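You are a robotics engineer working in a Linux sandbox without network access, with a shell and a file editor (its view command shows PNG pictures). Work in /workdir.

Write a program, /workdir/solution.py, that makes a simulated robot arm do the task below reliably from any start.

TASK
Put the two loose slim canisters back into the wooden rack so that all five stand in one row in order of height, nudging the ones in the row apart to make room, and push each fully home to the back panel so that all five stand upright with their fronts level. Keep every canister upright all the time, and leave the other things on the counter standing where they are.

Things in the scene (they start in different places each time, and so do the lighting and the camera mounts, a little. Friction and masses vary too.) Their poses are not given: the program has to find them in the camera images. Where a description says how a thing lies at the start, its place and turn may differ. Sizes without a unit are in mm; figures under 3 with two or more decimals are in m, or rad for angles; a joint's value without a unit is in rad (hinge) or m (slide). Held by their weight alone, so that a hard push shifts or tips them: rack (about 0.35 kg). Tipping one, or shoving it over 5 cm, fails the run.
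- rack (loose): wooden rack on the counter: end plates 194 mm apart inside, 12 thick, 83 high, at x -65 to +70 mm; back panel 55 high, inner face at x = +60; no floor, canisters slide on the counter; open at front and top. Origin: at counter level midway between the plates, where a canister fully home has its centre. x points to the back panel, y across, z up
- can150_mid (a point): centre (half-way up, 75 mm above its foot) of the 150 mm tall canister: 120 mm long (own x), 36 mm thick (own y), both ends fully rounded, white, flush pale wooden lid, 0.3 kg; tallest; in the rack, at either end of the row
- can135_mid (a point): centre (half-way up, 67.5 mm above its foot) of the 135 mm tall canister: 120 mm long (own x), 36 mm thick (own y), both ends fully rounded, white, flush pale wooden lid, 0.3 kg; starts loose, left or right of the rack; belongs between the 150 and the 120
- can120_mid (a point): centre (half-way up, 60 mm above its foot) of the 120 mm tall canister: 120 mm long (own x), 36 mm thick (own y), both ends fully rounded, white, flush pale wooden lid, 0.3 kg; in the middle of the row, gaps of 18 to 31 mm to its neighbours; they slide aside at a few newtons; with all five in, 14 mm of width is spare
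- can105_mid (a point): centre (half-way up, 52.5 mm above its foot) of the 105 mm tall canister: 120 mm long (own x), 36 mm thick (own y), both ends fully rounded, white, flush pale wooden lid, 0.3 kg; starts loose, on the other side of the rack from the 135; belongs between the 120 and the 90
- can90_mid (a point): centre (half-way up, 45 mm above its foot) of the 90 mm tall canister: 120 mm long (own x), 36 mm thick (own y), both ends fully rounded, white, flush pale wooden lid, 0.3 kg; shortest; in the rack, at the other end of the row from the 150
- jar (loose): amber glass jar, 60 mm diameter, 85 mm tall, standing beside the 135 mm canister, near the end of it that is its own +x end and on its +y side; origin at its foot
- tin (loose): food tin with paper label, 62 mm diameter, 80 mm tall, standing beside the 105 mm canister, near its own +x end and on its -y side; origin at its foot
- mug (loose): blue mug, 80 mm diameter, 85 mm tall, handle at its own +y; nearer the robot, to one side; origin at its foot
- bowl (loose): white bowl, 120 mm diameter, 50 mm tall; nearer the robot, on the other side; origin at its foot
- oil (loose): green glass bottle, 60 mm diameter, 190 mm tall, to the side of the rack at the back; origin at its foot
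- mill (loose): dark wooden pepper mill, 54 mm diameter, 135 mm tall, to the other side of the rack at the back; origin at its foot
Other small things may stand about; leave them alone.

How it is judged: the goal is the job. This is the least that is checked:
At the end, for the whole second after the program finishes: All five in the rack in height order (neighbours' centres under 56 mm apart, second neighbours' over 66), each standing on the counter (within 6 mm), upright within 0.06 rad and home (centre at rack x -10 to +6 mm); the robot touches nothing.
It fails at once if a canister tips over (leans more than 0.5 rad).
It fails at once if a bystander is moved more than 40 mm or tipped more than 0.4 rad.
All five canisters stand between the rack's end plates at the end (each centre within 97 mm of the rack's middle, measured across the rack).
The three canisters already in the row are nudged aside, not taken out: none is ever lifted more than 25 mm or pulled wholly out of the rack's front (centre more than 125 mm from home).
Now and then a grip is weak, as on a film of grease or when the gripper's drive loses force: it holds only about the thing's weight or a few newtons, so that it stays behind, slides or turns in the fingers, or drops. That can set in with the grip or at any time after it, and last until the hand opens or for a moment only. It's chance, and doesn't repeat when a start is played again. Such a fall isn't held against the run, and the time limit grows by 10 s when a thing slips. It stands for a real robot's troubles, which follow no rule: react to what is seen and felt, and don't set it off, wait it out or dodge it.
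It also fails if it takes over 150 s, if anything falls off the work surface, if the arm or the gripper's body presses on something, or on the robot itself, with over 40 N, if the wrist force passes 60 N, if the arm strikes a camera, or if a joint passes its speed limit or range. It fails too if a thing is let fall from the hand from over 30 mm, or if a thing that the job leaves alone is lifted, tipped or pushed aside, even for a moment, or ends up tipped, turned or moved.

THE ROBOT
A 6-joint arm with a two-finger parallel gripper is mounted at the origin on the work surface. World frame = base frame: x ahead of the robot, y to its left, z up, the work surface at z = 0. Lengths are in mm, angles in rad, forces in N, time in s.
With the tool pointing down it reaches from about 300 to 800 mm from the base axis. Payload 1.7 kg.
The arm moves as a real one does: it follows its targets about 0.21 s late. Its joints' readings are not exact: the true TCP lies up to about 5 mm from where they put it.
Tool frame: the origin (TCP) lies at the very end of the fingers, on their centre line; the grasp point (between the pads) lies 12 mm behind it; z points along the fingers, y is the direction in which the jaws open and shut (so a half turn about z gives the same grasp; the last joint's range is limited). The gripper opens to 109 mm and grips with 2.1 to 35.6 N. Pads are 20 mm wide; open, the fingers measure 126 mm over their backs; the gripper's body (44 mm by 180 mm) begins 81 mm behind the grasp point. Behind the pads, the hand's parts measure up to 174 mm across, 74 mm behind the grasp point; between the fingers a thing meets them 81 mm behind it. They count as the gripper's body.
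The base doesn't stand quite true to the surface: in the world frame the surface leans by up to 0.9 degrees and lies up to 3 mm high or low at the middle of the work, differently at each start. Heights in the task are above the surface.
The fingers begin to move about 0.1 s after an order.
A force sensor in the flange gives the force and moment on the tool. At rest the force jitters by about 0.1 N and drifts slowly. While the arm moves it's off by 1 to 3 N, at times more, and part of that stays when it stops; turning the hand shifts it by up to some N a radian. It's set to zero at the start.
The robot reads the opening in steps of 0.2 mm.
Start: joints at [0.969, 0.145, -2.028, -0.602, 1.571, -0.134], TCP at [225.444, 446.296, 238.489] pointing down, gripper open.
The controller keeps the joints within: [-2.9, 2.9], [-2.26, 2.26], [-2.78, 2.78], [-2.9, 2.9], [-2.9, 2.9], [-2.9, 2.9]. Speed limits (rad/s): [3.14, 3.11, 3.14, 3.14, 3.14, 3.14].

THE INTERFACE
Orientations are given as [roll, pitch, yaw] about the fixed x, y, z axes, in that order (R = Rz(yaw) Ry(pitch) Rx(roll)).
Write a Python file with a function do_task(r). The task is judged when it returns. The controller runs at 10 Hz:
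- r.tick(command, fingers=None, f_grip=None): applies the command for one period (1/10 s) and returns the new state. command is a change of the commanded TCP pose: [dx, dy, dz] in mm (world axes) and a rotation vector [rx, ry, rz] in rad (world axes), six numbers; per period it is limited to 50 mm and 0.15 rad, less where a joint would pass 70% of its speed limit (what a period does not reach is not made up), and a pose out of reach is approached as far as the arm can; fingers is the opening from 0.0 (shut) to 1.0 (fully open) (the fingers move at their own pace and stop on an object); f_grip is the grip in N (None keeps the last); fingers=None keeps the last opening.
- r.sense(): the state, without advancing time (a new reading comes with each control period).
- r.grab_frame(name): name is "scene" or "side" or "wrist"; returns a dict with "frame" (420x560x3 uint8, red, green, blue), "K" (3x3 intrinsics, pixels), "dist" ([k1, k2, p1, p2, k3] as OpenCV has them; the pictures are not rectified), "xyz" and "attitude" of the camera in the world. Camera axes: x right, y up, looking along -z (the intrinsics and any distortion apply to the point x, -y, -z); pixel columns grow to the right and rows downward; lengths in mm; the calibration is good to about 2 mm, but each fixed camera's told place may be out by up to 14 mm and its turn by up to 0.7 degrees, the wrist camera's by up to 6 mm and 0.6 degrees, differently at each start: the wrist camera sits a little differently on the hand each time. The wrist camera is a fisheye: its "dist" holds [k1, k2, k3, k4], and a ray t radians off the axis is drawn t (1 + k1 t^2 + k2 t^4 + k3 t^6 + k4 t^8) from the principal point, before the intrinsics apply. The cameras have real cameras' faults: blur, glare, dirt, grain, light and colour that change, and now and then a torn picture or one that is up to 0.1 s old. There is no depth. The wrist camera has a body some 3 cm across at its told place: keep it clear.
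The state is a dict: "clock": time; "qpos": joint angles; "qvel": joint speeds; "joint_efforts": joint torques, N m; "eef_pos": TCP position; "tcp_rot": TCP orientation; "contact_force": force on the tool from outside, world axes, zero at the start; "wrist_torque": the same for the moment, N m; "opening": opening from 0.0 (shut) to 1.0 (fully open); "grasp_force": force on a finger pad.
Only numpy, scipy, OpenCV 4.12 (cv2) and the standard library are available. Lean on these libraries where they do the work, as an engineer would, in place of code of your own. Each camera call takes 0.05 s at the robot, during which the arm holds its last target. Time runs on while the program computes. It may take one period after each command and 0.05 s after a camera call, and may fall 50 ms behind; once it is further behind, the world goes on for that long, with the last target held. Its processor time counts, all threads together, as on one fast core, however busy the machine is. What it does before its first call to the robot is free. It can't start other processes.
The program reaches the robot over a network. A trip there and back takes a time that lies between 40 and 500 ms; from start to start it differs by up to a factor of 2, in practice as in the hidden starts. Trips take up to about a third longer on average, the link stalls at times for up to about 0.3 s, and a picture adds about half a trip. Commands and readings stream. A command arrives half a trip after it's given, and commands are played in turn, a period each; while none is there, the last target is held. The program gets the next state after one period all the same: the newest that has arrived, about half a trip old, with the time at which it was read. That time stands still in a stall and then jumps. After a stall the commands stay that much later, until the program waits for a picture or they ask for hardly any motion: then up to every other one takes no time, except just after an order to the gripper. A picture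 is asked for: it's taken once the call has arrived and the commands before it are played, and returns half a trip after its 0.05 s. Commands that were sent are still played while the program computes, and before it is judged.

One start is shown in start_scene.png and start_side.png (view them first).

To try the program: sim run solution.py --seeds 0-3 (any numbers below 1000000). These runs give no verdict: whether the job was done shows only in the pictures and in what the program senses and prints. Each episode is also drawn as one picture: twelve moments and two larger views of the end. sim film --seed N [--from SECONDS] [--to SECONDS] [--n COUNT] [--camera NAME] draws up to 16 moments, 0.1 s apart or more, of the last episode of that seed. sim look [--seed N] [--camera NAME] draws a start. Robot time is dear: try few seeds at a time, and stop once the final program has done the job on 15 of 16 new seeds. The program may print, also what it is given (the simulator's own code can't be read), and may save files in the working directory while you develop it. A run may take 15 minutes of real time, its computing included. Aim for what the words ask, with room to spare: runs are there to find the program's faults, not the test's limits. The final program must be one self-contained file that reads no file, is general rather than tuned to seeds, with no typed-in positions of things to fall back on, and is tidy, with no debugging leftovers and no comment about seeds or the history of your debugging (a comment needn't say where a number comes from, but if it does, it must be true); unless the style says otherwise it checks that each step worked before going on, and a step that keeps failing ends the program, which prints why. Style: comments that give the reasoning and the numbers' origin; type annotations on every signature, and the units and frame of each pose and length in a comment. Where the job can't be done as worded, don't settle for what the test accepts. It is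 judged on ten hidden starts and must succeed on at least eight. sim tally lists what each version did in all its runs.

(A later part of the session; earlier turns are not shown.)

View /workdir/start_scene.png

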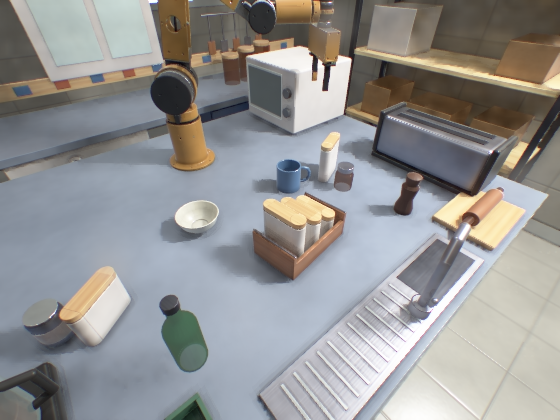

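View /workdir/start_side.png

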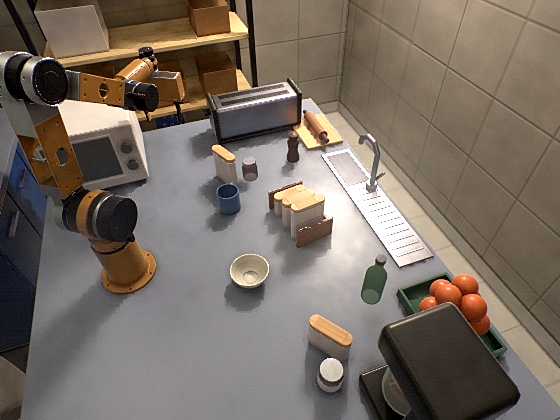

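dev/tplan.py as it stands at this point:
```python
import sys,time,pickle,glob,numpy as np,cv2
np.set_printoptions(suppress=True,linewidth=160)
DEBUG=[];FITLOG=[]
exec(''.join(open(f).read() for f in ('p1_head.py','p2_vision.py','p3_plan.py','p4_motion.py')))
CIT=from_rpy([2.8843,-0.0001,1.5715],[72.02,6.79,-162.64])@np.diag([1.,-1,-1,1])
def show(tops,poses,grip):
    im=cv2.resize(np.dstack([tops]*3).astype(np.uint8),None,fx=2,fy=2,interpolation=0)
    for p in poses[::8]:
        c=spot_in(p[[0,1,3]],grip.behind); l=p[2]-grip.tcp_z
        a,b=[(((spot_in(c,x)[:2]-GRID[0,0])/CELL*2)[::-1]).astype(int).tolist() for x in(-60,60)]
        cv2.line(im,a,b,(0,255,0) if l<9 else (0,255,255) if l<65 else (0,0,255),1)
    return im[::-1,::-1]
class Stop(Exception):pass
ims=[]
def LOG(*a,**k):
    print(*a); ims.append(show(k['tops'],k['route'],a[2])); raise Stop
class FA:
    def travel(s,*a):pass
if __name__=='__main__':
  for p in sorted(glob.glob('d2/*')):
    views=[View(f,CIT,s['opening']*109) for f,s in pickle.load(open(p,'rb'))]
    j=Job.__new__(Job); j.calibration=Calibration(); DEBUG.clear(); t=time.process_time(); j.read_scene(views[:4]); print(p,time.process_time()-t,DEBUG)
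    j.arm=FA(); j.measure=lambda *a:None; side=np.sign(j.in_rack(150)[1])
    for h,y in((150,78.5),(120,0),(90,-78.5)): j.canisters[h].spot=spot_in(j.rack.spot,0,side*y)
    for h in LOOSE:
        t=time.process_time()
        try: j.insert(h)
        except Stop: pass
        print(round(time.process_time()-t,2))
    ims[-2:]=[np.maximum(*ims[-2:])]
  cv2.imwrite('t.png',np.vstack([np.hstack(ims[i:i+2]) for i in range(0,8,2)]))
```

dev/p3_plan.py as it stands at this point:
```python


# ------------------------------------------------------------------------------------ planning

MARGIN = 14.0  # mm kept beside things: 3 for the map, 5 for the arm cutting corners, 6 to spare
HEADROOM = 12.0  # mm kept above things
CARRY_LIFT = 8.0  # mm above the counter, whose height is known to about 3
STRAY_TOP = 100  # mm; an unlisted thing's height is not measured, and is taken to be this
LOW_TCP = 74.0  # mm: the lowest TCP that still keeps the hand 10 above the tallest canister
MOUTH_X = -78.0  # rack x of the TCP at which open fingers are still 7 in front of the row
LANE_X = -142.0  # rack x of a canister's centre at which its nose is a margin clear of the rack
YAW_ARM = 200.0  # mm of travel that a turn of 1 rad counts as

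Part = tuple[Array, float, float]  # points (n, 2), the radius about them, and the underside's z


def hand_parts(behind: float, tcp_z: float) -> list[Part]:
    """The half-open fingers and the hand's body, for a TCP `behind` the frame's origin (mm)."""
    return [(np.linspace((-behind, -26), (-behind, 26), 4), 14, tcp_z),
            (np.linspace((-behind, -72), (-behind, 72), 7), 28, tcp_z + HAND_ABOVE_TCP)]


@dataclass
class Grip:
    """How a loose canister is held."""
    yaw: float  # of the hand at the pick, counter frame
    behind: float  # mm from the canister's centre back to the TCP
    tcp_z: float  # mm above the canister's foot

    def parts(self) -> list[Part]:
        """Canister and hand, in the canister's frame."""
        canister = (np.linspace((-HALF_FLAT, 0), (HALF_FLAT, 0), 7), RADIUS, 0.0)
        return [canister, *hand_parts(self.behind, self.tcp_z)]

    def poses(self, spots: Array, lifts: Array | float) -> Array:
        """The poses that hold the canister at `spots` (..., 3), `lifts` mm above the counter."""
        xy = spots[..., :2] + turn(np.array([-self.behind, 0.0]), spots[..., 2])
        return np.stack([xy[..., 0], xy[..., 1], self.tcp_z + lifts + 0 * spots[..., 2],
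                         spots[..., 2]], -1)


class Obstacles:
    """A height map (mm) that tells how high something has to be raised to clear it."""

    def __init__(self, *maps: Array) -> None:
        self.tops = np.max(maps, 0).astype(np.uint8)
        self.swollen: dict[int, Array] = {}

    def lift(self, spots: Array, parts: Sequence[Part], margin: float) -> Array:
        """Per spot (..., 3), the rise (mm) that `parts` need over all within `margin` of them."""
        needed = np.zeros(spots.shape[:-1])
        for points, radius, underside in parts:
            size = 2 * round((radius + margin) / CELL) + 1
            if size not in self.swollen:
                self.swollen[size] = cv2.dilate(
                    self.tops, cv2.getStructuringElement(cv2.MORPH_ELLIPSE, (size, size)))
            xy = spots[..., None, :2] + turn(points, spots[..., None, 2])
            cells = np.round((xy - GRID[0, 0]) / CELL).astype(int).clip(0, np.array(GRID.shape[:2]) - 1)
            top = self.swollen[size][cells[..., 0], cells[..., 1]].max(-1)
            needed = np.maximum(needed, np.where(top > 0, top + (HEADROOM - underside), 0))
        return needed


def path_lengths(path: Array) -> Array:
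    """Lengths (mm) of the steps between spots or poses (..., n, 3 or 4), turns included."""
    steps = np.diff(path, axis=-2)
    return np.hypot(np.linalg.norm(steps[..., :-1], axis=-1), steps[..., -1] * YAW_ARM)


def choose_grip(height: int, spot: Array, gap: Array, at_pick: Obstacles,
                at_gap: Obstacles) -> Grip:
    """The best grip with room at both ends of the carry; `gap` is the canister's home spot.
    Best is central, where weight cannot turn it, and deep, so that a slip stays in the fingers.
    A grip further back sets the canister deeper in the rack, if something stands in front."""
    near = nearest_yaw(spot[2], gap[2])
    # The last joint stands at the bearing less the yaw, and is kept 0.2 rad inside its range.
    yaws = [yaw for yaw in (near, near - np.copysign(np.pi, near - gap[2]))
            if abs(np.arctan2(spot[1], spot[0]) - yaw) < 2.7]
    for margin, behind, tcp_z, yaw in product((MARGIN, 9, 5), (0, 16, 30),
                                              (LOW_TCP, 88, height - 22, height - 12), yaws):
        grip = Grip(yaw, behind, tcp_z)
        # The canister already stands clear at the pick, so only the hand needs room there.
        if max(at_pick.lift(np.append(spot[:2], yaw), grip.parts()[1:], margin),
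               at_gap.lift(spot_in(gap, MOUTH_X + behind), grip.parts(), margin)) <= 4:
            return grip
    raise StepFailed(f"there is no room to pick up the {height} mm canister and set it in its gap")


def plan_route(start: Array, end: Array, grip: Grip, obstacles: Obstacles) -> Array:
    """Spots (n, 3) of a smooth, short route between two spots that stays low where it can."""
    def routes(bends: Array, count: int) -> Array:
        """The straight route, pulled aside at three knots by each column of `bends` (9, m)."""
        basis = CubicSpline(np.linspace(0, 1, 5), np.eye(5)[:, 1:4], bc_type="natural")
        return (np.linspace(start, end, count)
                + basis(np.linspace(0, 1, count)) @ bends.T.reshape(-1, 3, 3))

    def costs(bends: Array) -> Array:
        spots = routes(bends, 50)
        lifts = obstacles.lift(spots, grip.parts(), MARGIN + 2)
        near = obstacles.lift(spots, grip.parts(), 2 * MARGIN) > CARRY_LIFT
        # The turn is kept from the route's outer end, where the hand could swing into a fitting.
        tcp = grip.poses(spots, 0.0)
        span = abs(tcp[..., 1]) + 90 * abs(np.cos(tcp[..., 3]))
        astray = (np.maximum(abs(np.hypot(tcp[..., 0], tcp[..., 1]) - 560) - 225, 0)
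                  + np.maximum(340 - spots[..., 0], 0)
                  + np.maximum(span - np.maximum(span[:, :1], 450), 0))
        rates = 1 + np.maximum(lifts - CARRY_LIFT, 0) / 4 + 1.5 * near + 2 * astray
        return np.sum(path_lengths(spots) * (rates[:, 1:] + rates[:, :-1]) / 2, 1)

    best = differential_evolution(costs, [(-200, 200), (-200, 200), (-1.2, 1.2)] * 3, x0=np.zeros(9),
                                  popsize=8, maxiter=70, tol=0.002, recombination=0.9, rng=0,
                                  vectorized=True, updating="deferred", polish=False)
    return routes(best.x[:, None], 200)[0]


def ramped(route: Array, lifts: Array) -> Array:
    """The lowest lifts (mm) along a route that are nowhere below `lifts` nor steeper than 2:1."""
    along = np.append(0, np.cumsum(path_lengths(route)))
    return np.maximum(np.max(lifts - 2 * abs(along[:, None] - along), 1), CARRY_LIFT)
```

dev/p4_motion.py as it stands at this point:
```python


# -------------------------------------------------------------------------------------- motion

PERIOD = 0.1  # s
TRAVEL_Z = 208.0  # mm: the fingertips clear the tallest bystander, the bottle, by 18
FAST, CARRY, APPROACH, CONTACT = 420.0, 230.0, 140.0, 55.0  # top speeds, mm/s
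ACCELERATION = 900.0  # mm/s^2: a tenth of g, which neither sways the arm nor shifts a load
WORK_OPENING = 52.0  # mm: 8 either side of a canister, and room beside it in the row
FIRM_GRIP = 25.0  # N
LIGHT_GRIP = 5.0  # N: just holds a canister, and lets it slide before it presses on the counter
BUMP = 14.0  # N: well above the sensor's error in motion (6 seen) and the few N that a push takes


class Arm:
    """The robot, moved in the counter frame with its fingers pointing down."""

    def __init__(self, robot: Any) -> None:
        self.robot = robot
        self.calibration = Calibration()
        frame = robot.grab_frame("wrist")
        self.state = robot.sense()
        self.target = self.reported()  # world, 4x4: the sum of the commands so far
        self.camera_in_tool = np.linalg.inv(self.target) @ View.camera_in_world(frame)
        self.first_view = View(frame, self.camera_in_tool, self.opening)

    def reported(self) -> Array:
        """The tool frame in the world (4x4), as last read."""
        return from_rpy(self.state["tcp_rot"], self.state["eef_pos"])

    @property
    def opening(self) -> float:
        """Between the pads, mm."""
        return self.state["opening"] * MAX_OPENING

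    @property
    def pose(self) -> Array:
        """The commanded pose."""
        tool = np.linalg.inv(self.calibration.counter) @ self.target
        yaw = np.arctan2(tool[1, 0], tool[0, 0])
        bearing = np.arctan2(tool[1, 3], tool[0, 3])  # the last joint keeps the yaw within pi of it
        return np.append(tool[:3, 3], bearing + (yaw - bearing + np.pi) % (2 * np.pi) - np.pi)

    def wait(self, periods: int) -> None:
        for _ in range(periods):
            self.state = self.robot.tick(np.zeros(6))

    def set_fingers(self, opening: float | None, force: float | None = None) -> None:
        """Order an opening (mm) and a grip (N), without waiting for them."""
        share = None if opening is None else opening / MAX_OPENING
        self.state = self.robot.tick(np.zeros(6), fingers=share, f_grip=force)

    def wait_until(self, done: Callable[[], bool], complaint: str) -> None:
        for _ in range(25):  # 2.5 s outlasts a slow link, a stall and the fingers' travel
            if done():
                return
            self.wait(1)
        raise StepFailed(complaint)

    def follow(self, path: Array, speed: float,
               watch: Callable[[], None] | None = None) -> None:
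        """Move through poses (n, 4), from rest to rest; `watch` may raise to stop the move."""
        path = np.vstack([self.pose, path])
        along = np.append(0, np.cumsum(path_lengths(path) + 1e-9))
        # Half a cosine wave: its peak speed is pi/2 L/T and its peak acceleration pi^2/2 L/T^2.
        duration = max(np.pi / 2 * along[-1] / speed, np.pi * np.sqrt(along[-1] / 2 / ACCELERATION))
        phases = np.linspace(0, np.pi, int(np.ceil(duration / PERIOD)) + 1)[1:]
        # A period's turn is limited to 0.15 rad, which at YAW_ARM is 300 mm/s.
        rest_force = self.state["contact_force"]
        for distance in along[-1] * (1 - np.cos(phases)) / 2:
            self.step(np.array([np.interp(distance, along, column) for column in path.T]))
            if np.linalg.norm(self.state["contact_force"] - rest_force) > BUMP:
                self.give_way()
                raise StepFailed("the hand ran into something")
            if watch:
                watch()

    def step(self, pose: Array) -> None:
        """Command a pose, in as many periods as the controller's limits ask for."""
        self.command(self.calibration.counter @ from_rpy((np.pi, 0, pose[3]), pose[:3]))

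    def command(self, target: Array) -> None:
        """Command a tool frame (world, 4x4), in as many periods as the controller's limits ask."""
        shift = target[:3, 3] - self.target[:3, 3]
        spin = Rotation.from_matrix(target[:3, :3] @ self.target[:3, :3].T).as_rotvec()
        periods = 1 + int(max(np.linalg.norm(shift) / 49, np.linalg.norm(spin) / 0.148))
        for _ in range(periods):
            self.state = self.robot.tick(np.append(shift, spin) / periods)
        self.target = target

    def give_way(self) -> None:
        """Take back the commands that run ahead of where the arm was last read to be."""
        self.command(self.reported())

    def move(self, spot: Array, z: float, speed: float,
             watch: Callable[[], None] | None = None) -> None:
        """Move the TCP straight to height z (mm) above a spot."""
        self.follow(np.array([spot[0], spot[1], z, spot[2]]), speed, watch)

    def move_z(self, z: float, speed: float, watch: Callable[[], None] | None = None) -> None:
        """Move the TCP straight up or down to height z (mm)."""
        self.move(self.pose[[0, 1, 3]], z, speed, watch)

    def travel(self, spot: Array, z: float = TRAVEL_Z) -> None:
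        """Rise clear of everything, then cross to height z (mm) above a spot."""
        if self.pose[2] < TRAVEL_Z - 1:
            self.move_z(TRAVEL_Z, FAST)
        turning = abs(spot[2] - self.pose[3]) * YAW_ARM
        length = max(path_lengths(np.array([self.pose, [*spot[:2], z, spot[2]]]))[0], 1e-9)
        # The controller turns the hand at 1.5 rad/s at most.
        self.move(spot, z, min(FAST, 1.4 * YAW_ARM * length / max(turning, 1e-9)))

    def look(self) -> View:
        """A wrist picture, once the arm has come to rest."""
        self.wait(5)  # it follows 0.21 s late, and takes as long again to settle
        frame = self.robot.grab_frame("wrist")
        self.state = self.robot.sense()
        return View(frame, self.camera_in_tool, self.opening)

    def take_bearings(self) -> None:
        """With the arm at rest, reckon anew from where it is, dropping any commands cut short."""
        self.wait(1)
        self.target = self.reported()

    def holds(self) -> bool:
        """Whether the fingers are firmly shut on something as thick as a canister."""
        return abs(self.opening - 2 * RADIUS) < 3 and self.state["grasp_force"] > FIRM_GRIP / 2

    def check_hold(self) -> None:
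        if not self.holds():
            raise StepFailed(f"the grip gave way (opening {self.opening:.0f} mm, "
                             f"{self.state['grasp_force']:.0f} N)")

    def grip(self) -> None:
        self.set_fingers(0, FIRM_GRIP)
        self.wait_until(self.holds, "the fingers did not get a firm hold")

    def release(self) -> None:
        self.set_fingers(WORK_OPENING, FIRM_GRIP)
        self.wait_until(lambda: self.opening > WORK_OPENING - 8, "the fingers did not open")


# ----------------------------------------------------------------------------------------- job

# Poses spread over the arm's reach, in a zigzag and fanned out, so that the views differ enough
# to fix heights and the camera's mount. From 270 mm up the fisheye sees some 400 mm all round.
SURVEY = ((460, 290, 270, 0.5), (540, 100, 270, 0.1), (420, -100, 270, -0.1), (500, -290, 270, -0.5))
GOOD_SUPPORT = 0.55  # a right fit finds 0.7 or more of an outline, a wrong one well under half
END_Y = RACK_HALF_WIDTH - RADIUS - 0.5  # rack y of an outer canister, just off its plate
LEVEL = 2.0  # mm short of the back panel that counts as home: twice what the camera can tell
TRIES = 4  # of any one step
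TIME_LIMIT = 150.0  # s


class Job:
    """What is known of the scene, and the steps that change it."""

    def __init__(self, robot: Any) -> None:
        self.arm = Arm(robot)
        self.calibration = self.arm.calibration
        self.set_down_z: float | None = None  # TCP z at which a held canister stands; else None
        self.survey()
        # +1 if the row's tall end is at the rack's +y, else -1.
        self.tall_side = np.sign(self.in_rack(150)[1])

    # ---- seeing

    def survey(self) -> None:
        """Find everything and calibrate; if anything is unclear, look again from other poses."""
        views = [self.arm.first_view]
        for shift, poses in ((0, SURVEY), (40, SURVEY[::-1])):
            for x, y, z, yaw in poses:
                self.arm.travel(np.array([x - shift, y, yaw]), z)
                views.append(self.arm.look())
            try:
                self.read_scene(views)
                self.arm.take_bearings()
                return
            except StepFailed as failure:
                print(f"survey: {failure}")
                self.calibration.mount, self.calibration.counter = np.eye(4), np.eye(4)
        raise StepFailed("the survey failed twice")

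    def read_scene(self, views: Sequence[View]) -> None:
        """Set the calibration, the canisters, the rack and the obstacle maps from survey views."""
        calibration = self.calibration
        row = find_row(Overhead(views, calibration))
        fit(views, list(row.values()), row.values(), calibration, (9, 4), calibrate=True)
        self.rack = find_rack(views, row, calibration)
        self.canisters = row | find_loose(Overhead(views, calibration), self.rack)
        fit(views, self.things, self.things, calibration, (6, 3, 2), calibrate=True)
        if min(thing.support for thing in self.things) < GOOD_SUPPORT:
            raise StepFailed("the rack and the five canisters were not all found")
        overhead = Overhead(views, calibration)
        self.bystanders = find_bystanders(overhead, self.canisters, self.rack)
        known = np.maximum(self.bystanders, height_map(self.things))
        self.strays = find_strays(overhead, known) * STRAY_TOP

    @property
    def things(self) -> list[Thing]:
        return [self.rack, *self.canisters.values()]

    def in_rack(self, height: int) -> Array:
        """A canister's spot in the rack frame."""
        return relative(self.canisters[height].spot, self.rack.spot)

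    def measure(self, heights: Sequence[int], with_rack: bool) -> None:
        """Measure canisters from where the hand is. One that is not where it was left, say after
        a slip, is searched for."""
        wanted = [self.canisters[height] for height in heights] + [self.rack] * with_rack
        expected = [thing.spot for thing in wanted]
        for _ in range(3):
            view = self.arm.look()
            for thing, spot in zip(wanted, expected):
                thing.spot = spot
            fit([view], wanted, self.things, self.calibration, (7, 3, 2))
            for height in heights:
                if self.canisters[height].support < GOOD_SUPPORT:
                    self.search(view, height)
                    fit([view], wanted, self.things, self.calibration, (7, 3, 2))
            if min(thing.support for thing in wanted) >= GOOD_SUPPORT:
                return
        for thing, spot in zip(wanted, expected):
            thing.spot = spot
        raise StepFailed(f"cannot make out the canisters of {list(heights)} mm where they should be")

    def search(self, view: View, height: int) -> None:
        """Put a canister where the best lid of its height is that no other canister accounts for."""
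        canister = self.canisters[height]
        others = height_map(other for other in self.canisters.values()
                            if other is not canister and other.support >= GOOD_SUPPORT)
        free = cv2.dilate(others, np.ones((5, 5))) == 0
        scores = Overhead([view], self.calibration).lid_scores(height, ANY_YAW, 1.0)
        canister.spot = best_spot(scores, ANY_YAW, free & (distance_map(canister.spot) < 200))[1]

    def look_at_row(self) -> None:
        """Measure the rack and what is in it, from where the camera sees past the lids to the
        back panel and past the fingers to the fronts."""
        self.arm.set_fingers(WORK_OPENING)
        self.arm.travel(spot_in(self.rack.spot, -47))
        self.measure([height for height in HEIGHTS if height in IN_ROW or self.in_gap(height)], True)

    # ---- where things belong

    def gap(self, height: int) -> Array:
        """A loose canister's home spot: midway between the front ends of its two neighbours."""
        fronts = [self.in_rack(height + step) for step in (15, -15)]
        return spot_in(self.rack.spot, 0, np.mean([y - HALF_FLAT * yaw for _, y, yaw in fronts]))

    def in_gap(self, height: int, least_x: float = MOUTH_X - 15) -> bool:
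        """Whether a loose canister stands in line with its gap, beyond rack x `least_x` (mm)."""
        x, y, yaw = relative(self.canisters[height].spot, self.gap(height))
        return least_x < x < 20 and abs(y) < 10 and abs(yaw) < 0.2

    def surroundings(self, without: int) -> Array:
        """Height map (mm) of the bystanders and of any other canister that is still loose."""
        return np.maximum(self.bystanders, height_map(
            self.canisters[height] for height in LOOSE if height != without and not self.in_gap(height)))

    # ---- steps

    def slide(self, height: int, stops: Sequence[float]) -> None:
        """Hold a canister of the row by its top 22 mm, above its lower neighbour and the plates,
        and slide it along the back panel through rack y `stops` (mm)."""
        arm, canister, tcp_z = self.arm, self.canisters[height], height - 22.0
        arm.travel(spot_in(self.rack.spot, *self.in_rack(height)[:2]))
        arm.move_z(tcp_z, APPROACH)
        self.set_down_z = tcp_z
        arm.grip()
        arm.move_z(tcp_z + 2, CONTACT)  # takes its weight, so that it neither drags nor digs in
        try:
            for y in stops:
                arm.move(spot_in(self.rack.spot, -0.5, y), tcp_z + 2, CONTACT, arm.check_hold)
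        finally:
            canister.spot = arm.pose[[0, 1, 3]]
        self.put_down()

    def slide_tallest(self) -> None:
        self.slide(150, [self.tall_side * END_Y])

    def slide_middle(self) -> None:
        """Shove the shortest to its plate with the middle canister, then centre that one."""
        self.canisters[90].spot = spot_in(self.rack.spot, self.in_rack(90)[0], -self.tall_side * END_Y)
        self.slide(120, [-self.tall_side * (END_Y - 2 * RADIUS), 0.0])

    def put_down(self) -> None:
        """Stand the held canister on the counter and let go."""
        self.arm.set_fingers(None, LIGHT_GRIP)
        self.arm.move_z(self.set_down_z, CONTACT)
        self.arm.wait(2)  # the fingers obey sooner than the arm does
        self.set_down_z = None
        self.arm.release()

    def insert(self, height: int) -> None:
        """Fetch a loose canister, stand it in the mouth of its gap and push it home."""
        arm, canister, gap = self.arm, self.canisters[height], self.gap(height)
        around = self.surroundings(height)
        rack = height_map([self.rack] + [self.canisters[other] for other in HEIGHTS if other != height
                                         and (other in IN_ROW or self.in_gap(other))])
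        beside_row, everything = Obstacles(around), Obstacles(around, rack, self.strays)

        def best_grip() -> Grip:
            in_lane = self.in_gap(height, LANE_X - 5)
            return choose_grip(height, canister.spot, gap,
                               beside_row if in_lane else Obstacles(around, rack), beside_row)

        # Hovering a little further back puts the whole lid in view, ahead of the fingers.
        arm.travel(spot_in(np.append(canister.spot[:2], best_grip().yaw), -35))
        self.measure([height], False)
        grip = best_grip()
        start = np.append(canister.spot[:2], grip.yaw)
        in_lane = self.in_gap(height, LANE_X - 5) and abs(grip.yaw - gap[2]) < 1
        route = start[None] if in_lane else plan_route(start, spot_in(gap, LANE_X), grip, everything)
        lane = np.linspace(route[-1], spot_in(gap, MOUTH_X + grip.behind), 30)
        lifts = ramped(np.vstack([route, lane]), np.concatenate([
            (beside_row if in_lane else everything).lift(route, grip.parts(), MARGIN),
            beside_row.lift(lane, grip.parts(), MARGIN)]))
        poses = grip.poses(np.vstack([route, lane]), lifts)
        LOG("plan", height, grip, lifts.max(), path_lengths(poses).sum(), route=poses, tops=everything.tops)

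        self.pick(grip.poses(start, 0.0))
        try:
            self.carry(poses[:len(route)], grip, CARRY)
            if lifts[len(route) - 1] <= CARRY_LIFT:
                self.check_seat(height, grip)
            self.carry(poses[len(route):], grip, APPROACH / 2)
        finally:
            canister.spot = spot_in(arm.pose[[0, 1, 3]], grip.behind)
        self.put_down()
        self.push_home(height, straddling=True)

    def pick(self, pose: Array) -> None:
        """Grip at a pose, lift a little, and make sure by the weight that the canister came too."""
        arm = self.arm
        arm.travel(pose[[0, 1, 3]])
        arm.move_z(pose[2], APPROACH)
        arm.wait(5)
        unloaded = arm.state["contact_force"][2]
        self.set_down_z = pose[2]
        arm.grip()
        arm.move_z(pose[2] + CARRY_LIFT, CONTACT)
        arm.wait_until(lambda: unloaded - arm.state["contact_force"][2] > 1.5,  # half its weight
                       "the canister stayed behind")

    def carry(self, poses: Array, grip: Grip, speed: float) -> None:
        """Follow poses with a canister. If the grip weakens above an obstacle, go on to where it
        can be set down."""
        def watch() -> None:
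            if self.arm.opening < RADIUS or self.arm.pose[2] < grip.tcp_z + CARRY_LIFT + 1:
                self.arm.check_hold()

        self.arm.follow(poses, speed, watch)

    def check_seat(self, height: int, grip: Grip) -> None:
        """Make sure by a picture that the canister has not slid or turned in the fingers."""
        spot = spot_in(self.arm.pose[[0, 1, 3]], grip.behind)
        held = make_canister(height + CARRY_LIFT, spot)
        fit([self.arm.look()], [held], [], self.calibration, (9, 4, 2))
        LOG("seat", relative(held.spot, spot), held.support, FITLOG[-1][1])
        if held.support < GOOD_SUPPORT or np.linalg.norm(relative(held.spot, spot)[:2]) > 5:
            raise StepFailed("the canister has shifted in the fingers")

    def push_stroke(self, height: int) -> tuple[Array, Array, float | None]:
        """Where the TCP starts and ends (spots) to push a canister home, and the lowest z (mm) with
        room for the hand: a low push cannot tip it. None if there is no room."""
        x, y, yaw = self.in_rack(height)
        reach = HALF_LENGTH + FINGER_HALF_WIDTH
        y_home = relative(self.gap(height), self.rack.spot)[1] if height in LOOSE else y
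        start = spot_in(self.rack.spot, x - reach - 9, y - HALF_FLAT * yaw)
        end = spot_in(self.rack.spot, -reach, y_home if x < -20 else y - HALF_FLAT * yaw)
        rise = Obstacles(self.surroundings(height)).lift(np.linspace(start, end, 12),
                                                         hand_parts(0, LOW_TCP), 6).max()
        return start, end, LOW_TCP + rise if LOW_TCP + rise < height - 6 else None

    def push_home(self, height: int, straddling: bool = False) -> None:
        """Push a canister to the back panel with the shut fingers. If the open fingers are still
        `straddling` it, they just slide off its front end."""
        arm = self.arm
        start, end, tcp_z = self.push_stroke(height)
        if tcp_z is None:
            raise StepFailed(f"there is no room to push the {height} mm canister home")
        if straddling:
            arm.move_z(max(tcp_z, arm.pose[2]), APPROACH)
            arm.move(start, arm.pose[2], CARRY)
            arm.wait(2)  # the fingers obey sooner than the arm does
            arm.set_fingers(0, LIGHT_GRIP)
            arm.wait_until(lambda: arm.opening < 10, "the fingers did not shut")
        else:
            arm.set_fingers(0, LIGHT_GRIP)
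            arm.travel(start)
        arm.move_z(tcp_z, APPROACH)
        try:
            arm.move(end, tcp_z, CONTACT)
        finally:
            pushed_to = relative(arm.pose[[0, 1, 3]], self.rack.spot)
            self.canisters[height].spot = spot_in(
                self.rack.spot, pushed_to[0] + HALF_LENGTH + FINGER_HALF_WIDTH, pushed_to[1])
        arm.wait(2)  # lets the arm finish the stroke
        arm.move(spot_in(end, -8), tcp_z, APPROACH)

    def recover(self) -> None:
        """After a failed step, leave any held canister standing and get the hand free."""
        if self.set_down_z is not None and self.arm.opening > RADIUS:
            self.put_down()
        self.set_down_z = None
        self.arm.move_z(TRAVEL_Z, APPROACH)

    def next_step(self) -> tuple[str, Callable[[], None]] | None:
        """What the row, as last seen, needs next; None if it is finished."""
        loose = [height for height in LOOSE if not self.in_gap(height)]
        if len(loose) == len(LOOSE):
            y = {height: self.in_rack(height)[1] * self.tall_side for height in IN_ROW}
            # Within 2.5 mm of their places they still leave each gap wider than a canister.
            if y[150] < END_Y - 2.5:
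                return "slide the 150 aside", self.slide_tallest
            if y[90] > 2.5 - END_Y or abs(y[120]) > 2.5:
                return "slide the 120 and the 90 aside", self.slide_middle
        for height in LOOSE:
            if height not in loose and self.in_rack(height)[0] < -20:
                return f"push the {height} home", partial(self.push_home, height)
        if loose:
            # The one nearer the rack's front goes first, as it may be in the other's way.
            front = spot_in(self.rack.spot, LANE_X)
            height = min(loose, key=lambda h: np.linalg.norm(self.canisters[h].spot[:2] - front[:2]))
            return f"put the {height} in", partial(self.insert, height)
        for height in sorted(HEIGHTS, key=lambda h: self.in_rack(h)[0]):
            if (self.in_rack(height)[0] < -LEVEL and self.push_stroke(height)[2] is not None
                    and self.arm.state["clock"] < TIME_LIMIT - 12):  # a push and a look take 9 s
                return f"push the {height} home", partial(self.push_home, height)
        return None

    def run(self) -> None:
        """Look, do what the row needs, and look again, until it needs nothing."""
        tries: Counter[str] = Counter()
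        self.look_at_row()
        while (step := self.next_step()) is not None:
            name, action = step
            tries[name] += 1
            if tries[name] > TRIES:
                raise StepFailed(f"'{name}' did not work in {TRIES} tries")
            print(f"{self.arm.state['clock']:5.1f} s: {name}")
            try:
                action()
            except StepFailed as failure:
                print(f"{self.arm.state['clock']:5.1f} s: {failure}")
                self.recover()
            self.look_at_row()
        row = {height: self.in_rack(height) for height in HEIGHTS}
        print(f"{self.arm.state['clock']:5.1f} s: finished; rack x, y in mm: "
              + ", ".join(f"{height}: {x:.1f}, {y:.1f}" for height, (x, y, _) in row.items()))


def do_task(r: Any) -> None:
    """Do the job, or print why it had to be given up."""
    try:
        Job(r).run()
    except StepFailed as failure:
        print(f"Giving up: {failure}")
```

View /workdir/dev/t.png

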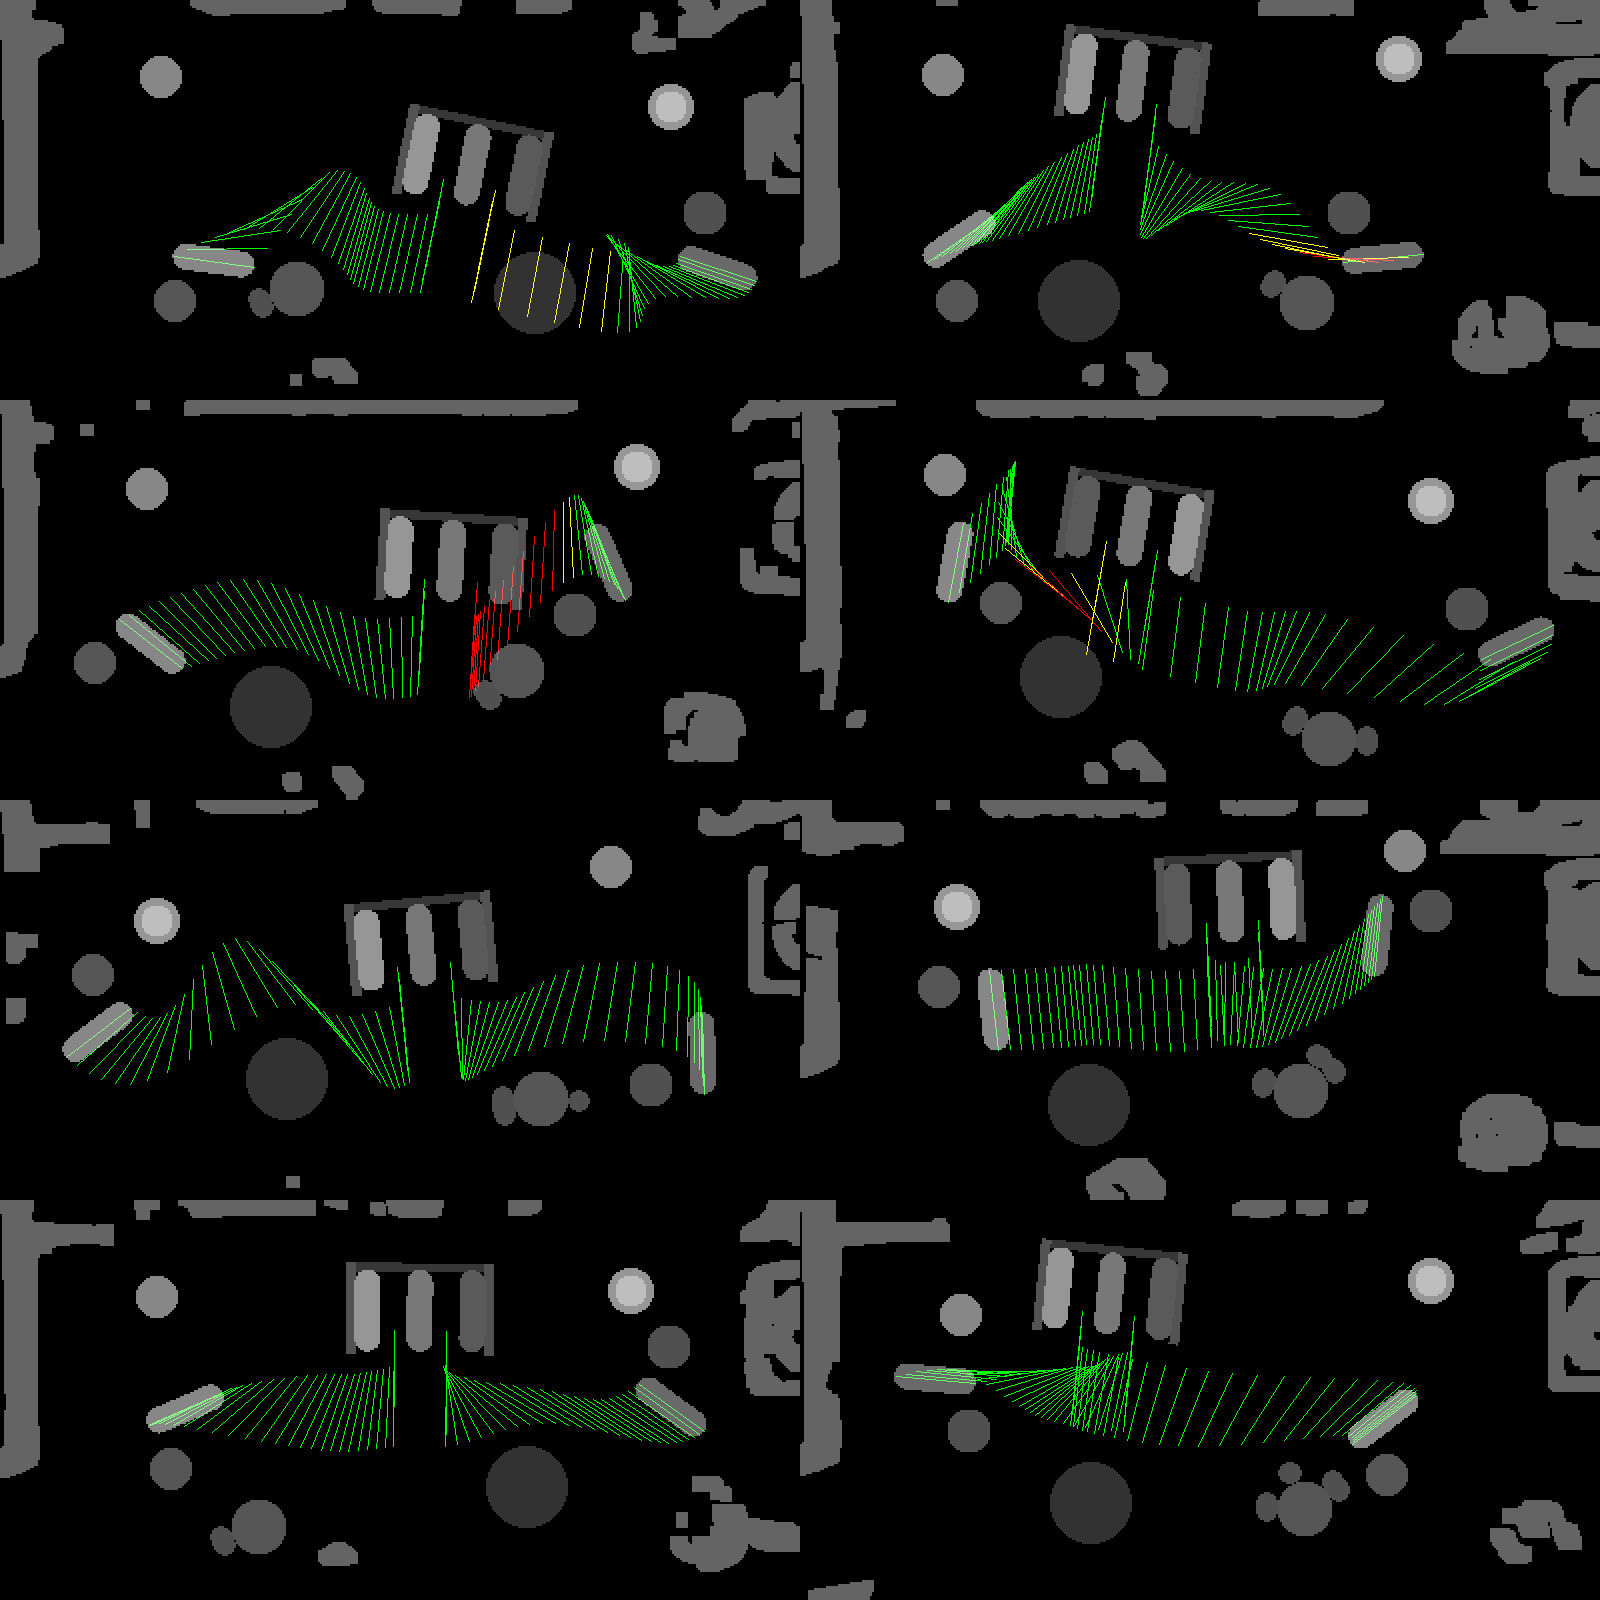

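```bash
cd /workdir/dev; python3 - <<'E'
import re
s=''.join(open(f).read() for f in ('p1_head.py','p2_vision.py','p3_plan.py','p4_motion.py'))
s=''.join(l for l in s.splitlines(True) if not re.match(r'\s*(DEBUG\.|FITLOG\.|LOG\()',l))
s=s.replace("""        return np.sum(path_lengths(spots) * (rates[:, 1:] + rates[:, :-1]) / 2, 1)
""","""        # Even a short hop is dear: it is only up there that a slip can topple the canister.
        return np.sum(path_lengths(spots) * (rates[:, 1:] + rates[:, :-1]) / 2, 1) + 8 * lifts.max(1)
""").replace("obstacles.lift(spots, grip.parts(), MARGIN + 2)","obstacles.lift(spots, grip.parts(), MARGIN + 3)")
s=s.replace("        # A period's turn is limited to 0.15 rad, which at YAW_ARM is 300 mm/s.\n","")
open('/workdir/solution.py','w').write(s)
E
cat > hooks.py <<'E'

# ---- dev instrumentation
import pickle, time
np.set_printoptions(suppress=True, linewidth=170)
REC = dict(frames=[], ticks=[], fits=[], plans=[])
class Spy:
    def __init__(s, r): s.r = r; s.sum = np.zeros(3)
    def tick(s, c, **k):
        st = s.r.tick(c, **k); s.sum = s.sum + c[:3]; REC['ticks'].append((np.array(c), k, st)); return st
    def sense(s): return s.r.sense()
    def grab_frame(s, n):
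        f = s.r.grab_frame(n); REC['frames'].append((f, s.r.sense())); return f
_fit = fit
def fit(views, things, scene, cal, reaches, calibrate=False):
    before = [t.spot.copy() for t in things]
    _fit(views, things, scene, cal, reaches, calibrate)
    REC['fits'].append((len(REC['frames']) - 1, [(t.solids[0][5], t.spot.copy(), t.support) for t in things], cal.mount, cal.counter))
    if not calibrate: print('      fit f%d' % (len(REC['frames']) - 1), '; '.join('%d d%s s%.2f' % (t.solids[0][5], (relative(t.spot, b) * [1, 1, 100]).round(1), t.support) for t, b in zip(things, before)))
    elif len(things) > 3: print('      mount', cv2.Rodrigues(cal.mount[:3,:3])[0].ravel().round(4), cal.mount[:3,3].round(1), 'lean', cv2.Rodrigues(cal.counter[:3,:3])[0].ravel().round(4), apply(cal.counter, COUNTER_PIVOT)[2].round(1), 'rack', things[0].spot.round(2), [round(float(t.support), 2) for t in things])
_carry = Job.carry
def carry(self, poses, grip, speed):
    print('      carry', round(self.arm.state['clock'], 1), grip.behind, grip.tcp_z, 'lift', (poses[:, 2].max() - grip.tcp_z).round(), 'len', path_lengths(poses).sum().round())
    REC['plans'].append((poses, np.maximum(np.maximum(self.bystanders, self.strays), height_map(self.things))))
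    _carry(self, poses, grip, speed)
Job.carry = carry
_do = do_task
def do_task(r):
    try: _do(Spy(r))
    finally:
        s = r.sense(); pickle.dump(REC, open('/workdir/dev/rec/new_%d.pkl' % time.time_ns(), 'wb'))
E
mkdir -p rec; cat > go.sh <<'E'
#!/bin/bash
# usage: go.sh seed...   (instrumented runs, one at a time so that the records get their seed)
cd /workdir; cat solution.py dev/hooks.py > dev/instrumented.py
for s in "$@"; do sim run dev/instrumented.py --seeds $s; mv dev/rec/new_*.pkl dev/rec/s$s.pkl; done
E
chmod +x go.sh; time ./go.sh 31
```

```text
seed 31: ran (78.44 s, 1.18 s of it while the program computed)
  peaks (forces smoothed over 0.04 s; joint_speed as a share of its limit): {'wrist_N': 8.08, 'joint_speed': 0.19}
  printed:
          mount [ 0.0013 -0.0062 -0.0103] [-3.9  3.   0.7] lean [ 0.0035 -0.0109  0.    ] 2.9 rack [654.74 -31.34  -0.01] [0.9, 1.0, 1.0, 0.98, 1.0, 1.0]
          fit f5 150 d[0.1 0.7 0.6] s1.00; 120 d[ 0.4  0.4 -0. ] s1.00; 90 d[ 0.1  0.2 -0.3] s1.00; 55 d[0.1 1.  0.1] s0.96
     13.4 s: slide the 150 aside
          fit f6 150 d[-0.3 -0.4  0.4] s1.00; 120 d[-0.1 -0.  -0. ] s1.00; 90 d[-0.  -0.1 -0.1] s1.00; 55 d[ 0.2 -0.5 -0. ] s0.96
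     20.5 s: slide the 120 and the 90 aside
          fit f7 150 d[ 0.  0. -0.] s1.00; 120 d[ 0.8 -0.2  0.5] s1.00; 90 d[0.5 0.2 0. ] s1.00; 55 d[ 0.1  8.2 -0. ] s0.88
     29.5 s: slide the 150 aside
          fit f8 150 d[-0.2 -5.3  0.6] s1.00; 120 d[-0.   0.  -0.1] s0.98; 90 d[ 0.1  3.8 -0.4] s1.00; 55 d[ 0.  -3.5 -0.1] s0.96
     36.4 s: slide the 120 and the 90 aside
          fit f9 150 d[ 0.1 -0.1 -0.2] s1.00; 120 d[ 1.  -0.1  0.4] s1.00; 90 d[-0.  -0.6 -0.1] s1.00; 55 d[0.4 8.  0. ] s0.94
     45.3 s: slide the 150 aside
          fit f10 150 d[-0.4 -6.2  0.4] s1.00; 120 d[ 0.   0.  -0.1] s0.98; 90 d[-0.1  4.1 -0.3] s1.00; 55 d[-0.2 -3.8 -0.1] s0.94
     52.0 s: slide the 120 and the 90 aside
          fit f11 150 d[ 0.1 -0.1 -0.1] s1.00; 120 d[1.  0.1 0.4] s0.98; 90 d[-0.1 -0.6 -0.1] s1.00; 55 d[ 0.4  8.  -0. ] s0.87
     61.0 s: slide the 150 aside
          fit f12 150 d[-0.5 -5.3  0.6] s1.00; 120 d[ 0.   0.  -0.3] s1.00; 90 d[-0.1  4.5 -0.5] s1.00; 55 d[-0.1 -3.5 -0.2] s0.96
     67.9 s: slide the 120 and the 90 aside
          fit f13 150 d[ 0.  -0.  -0.2] s1.00; 120 d[1.  0.2 0.3] s0.98; 90 d[-0.1 -0.5 -0. ] s1.00; 55 d[0.3 8.1 0. ] s0.90
    Giving up: 'slide the 150 aside' did not work in 4 tries
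seed 31 drawn, picture: /workdir/pics/film_15_31.png
1 run

real	2m13.025s
user	0m0.081s
sys	0m0.025s
```

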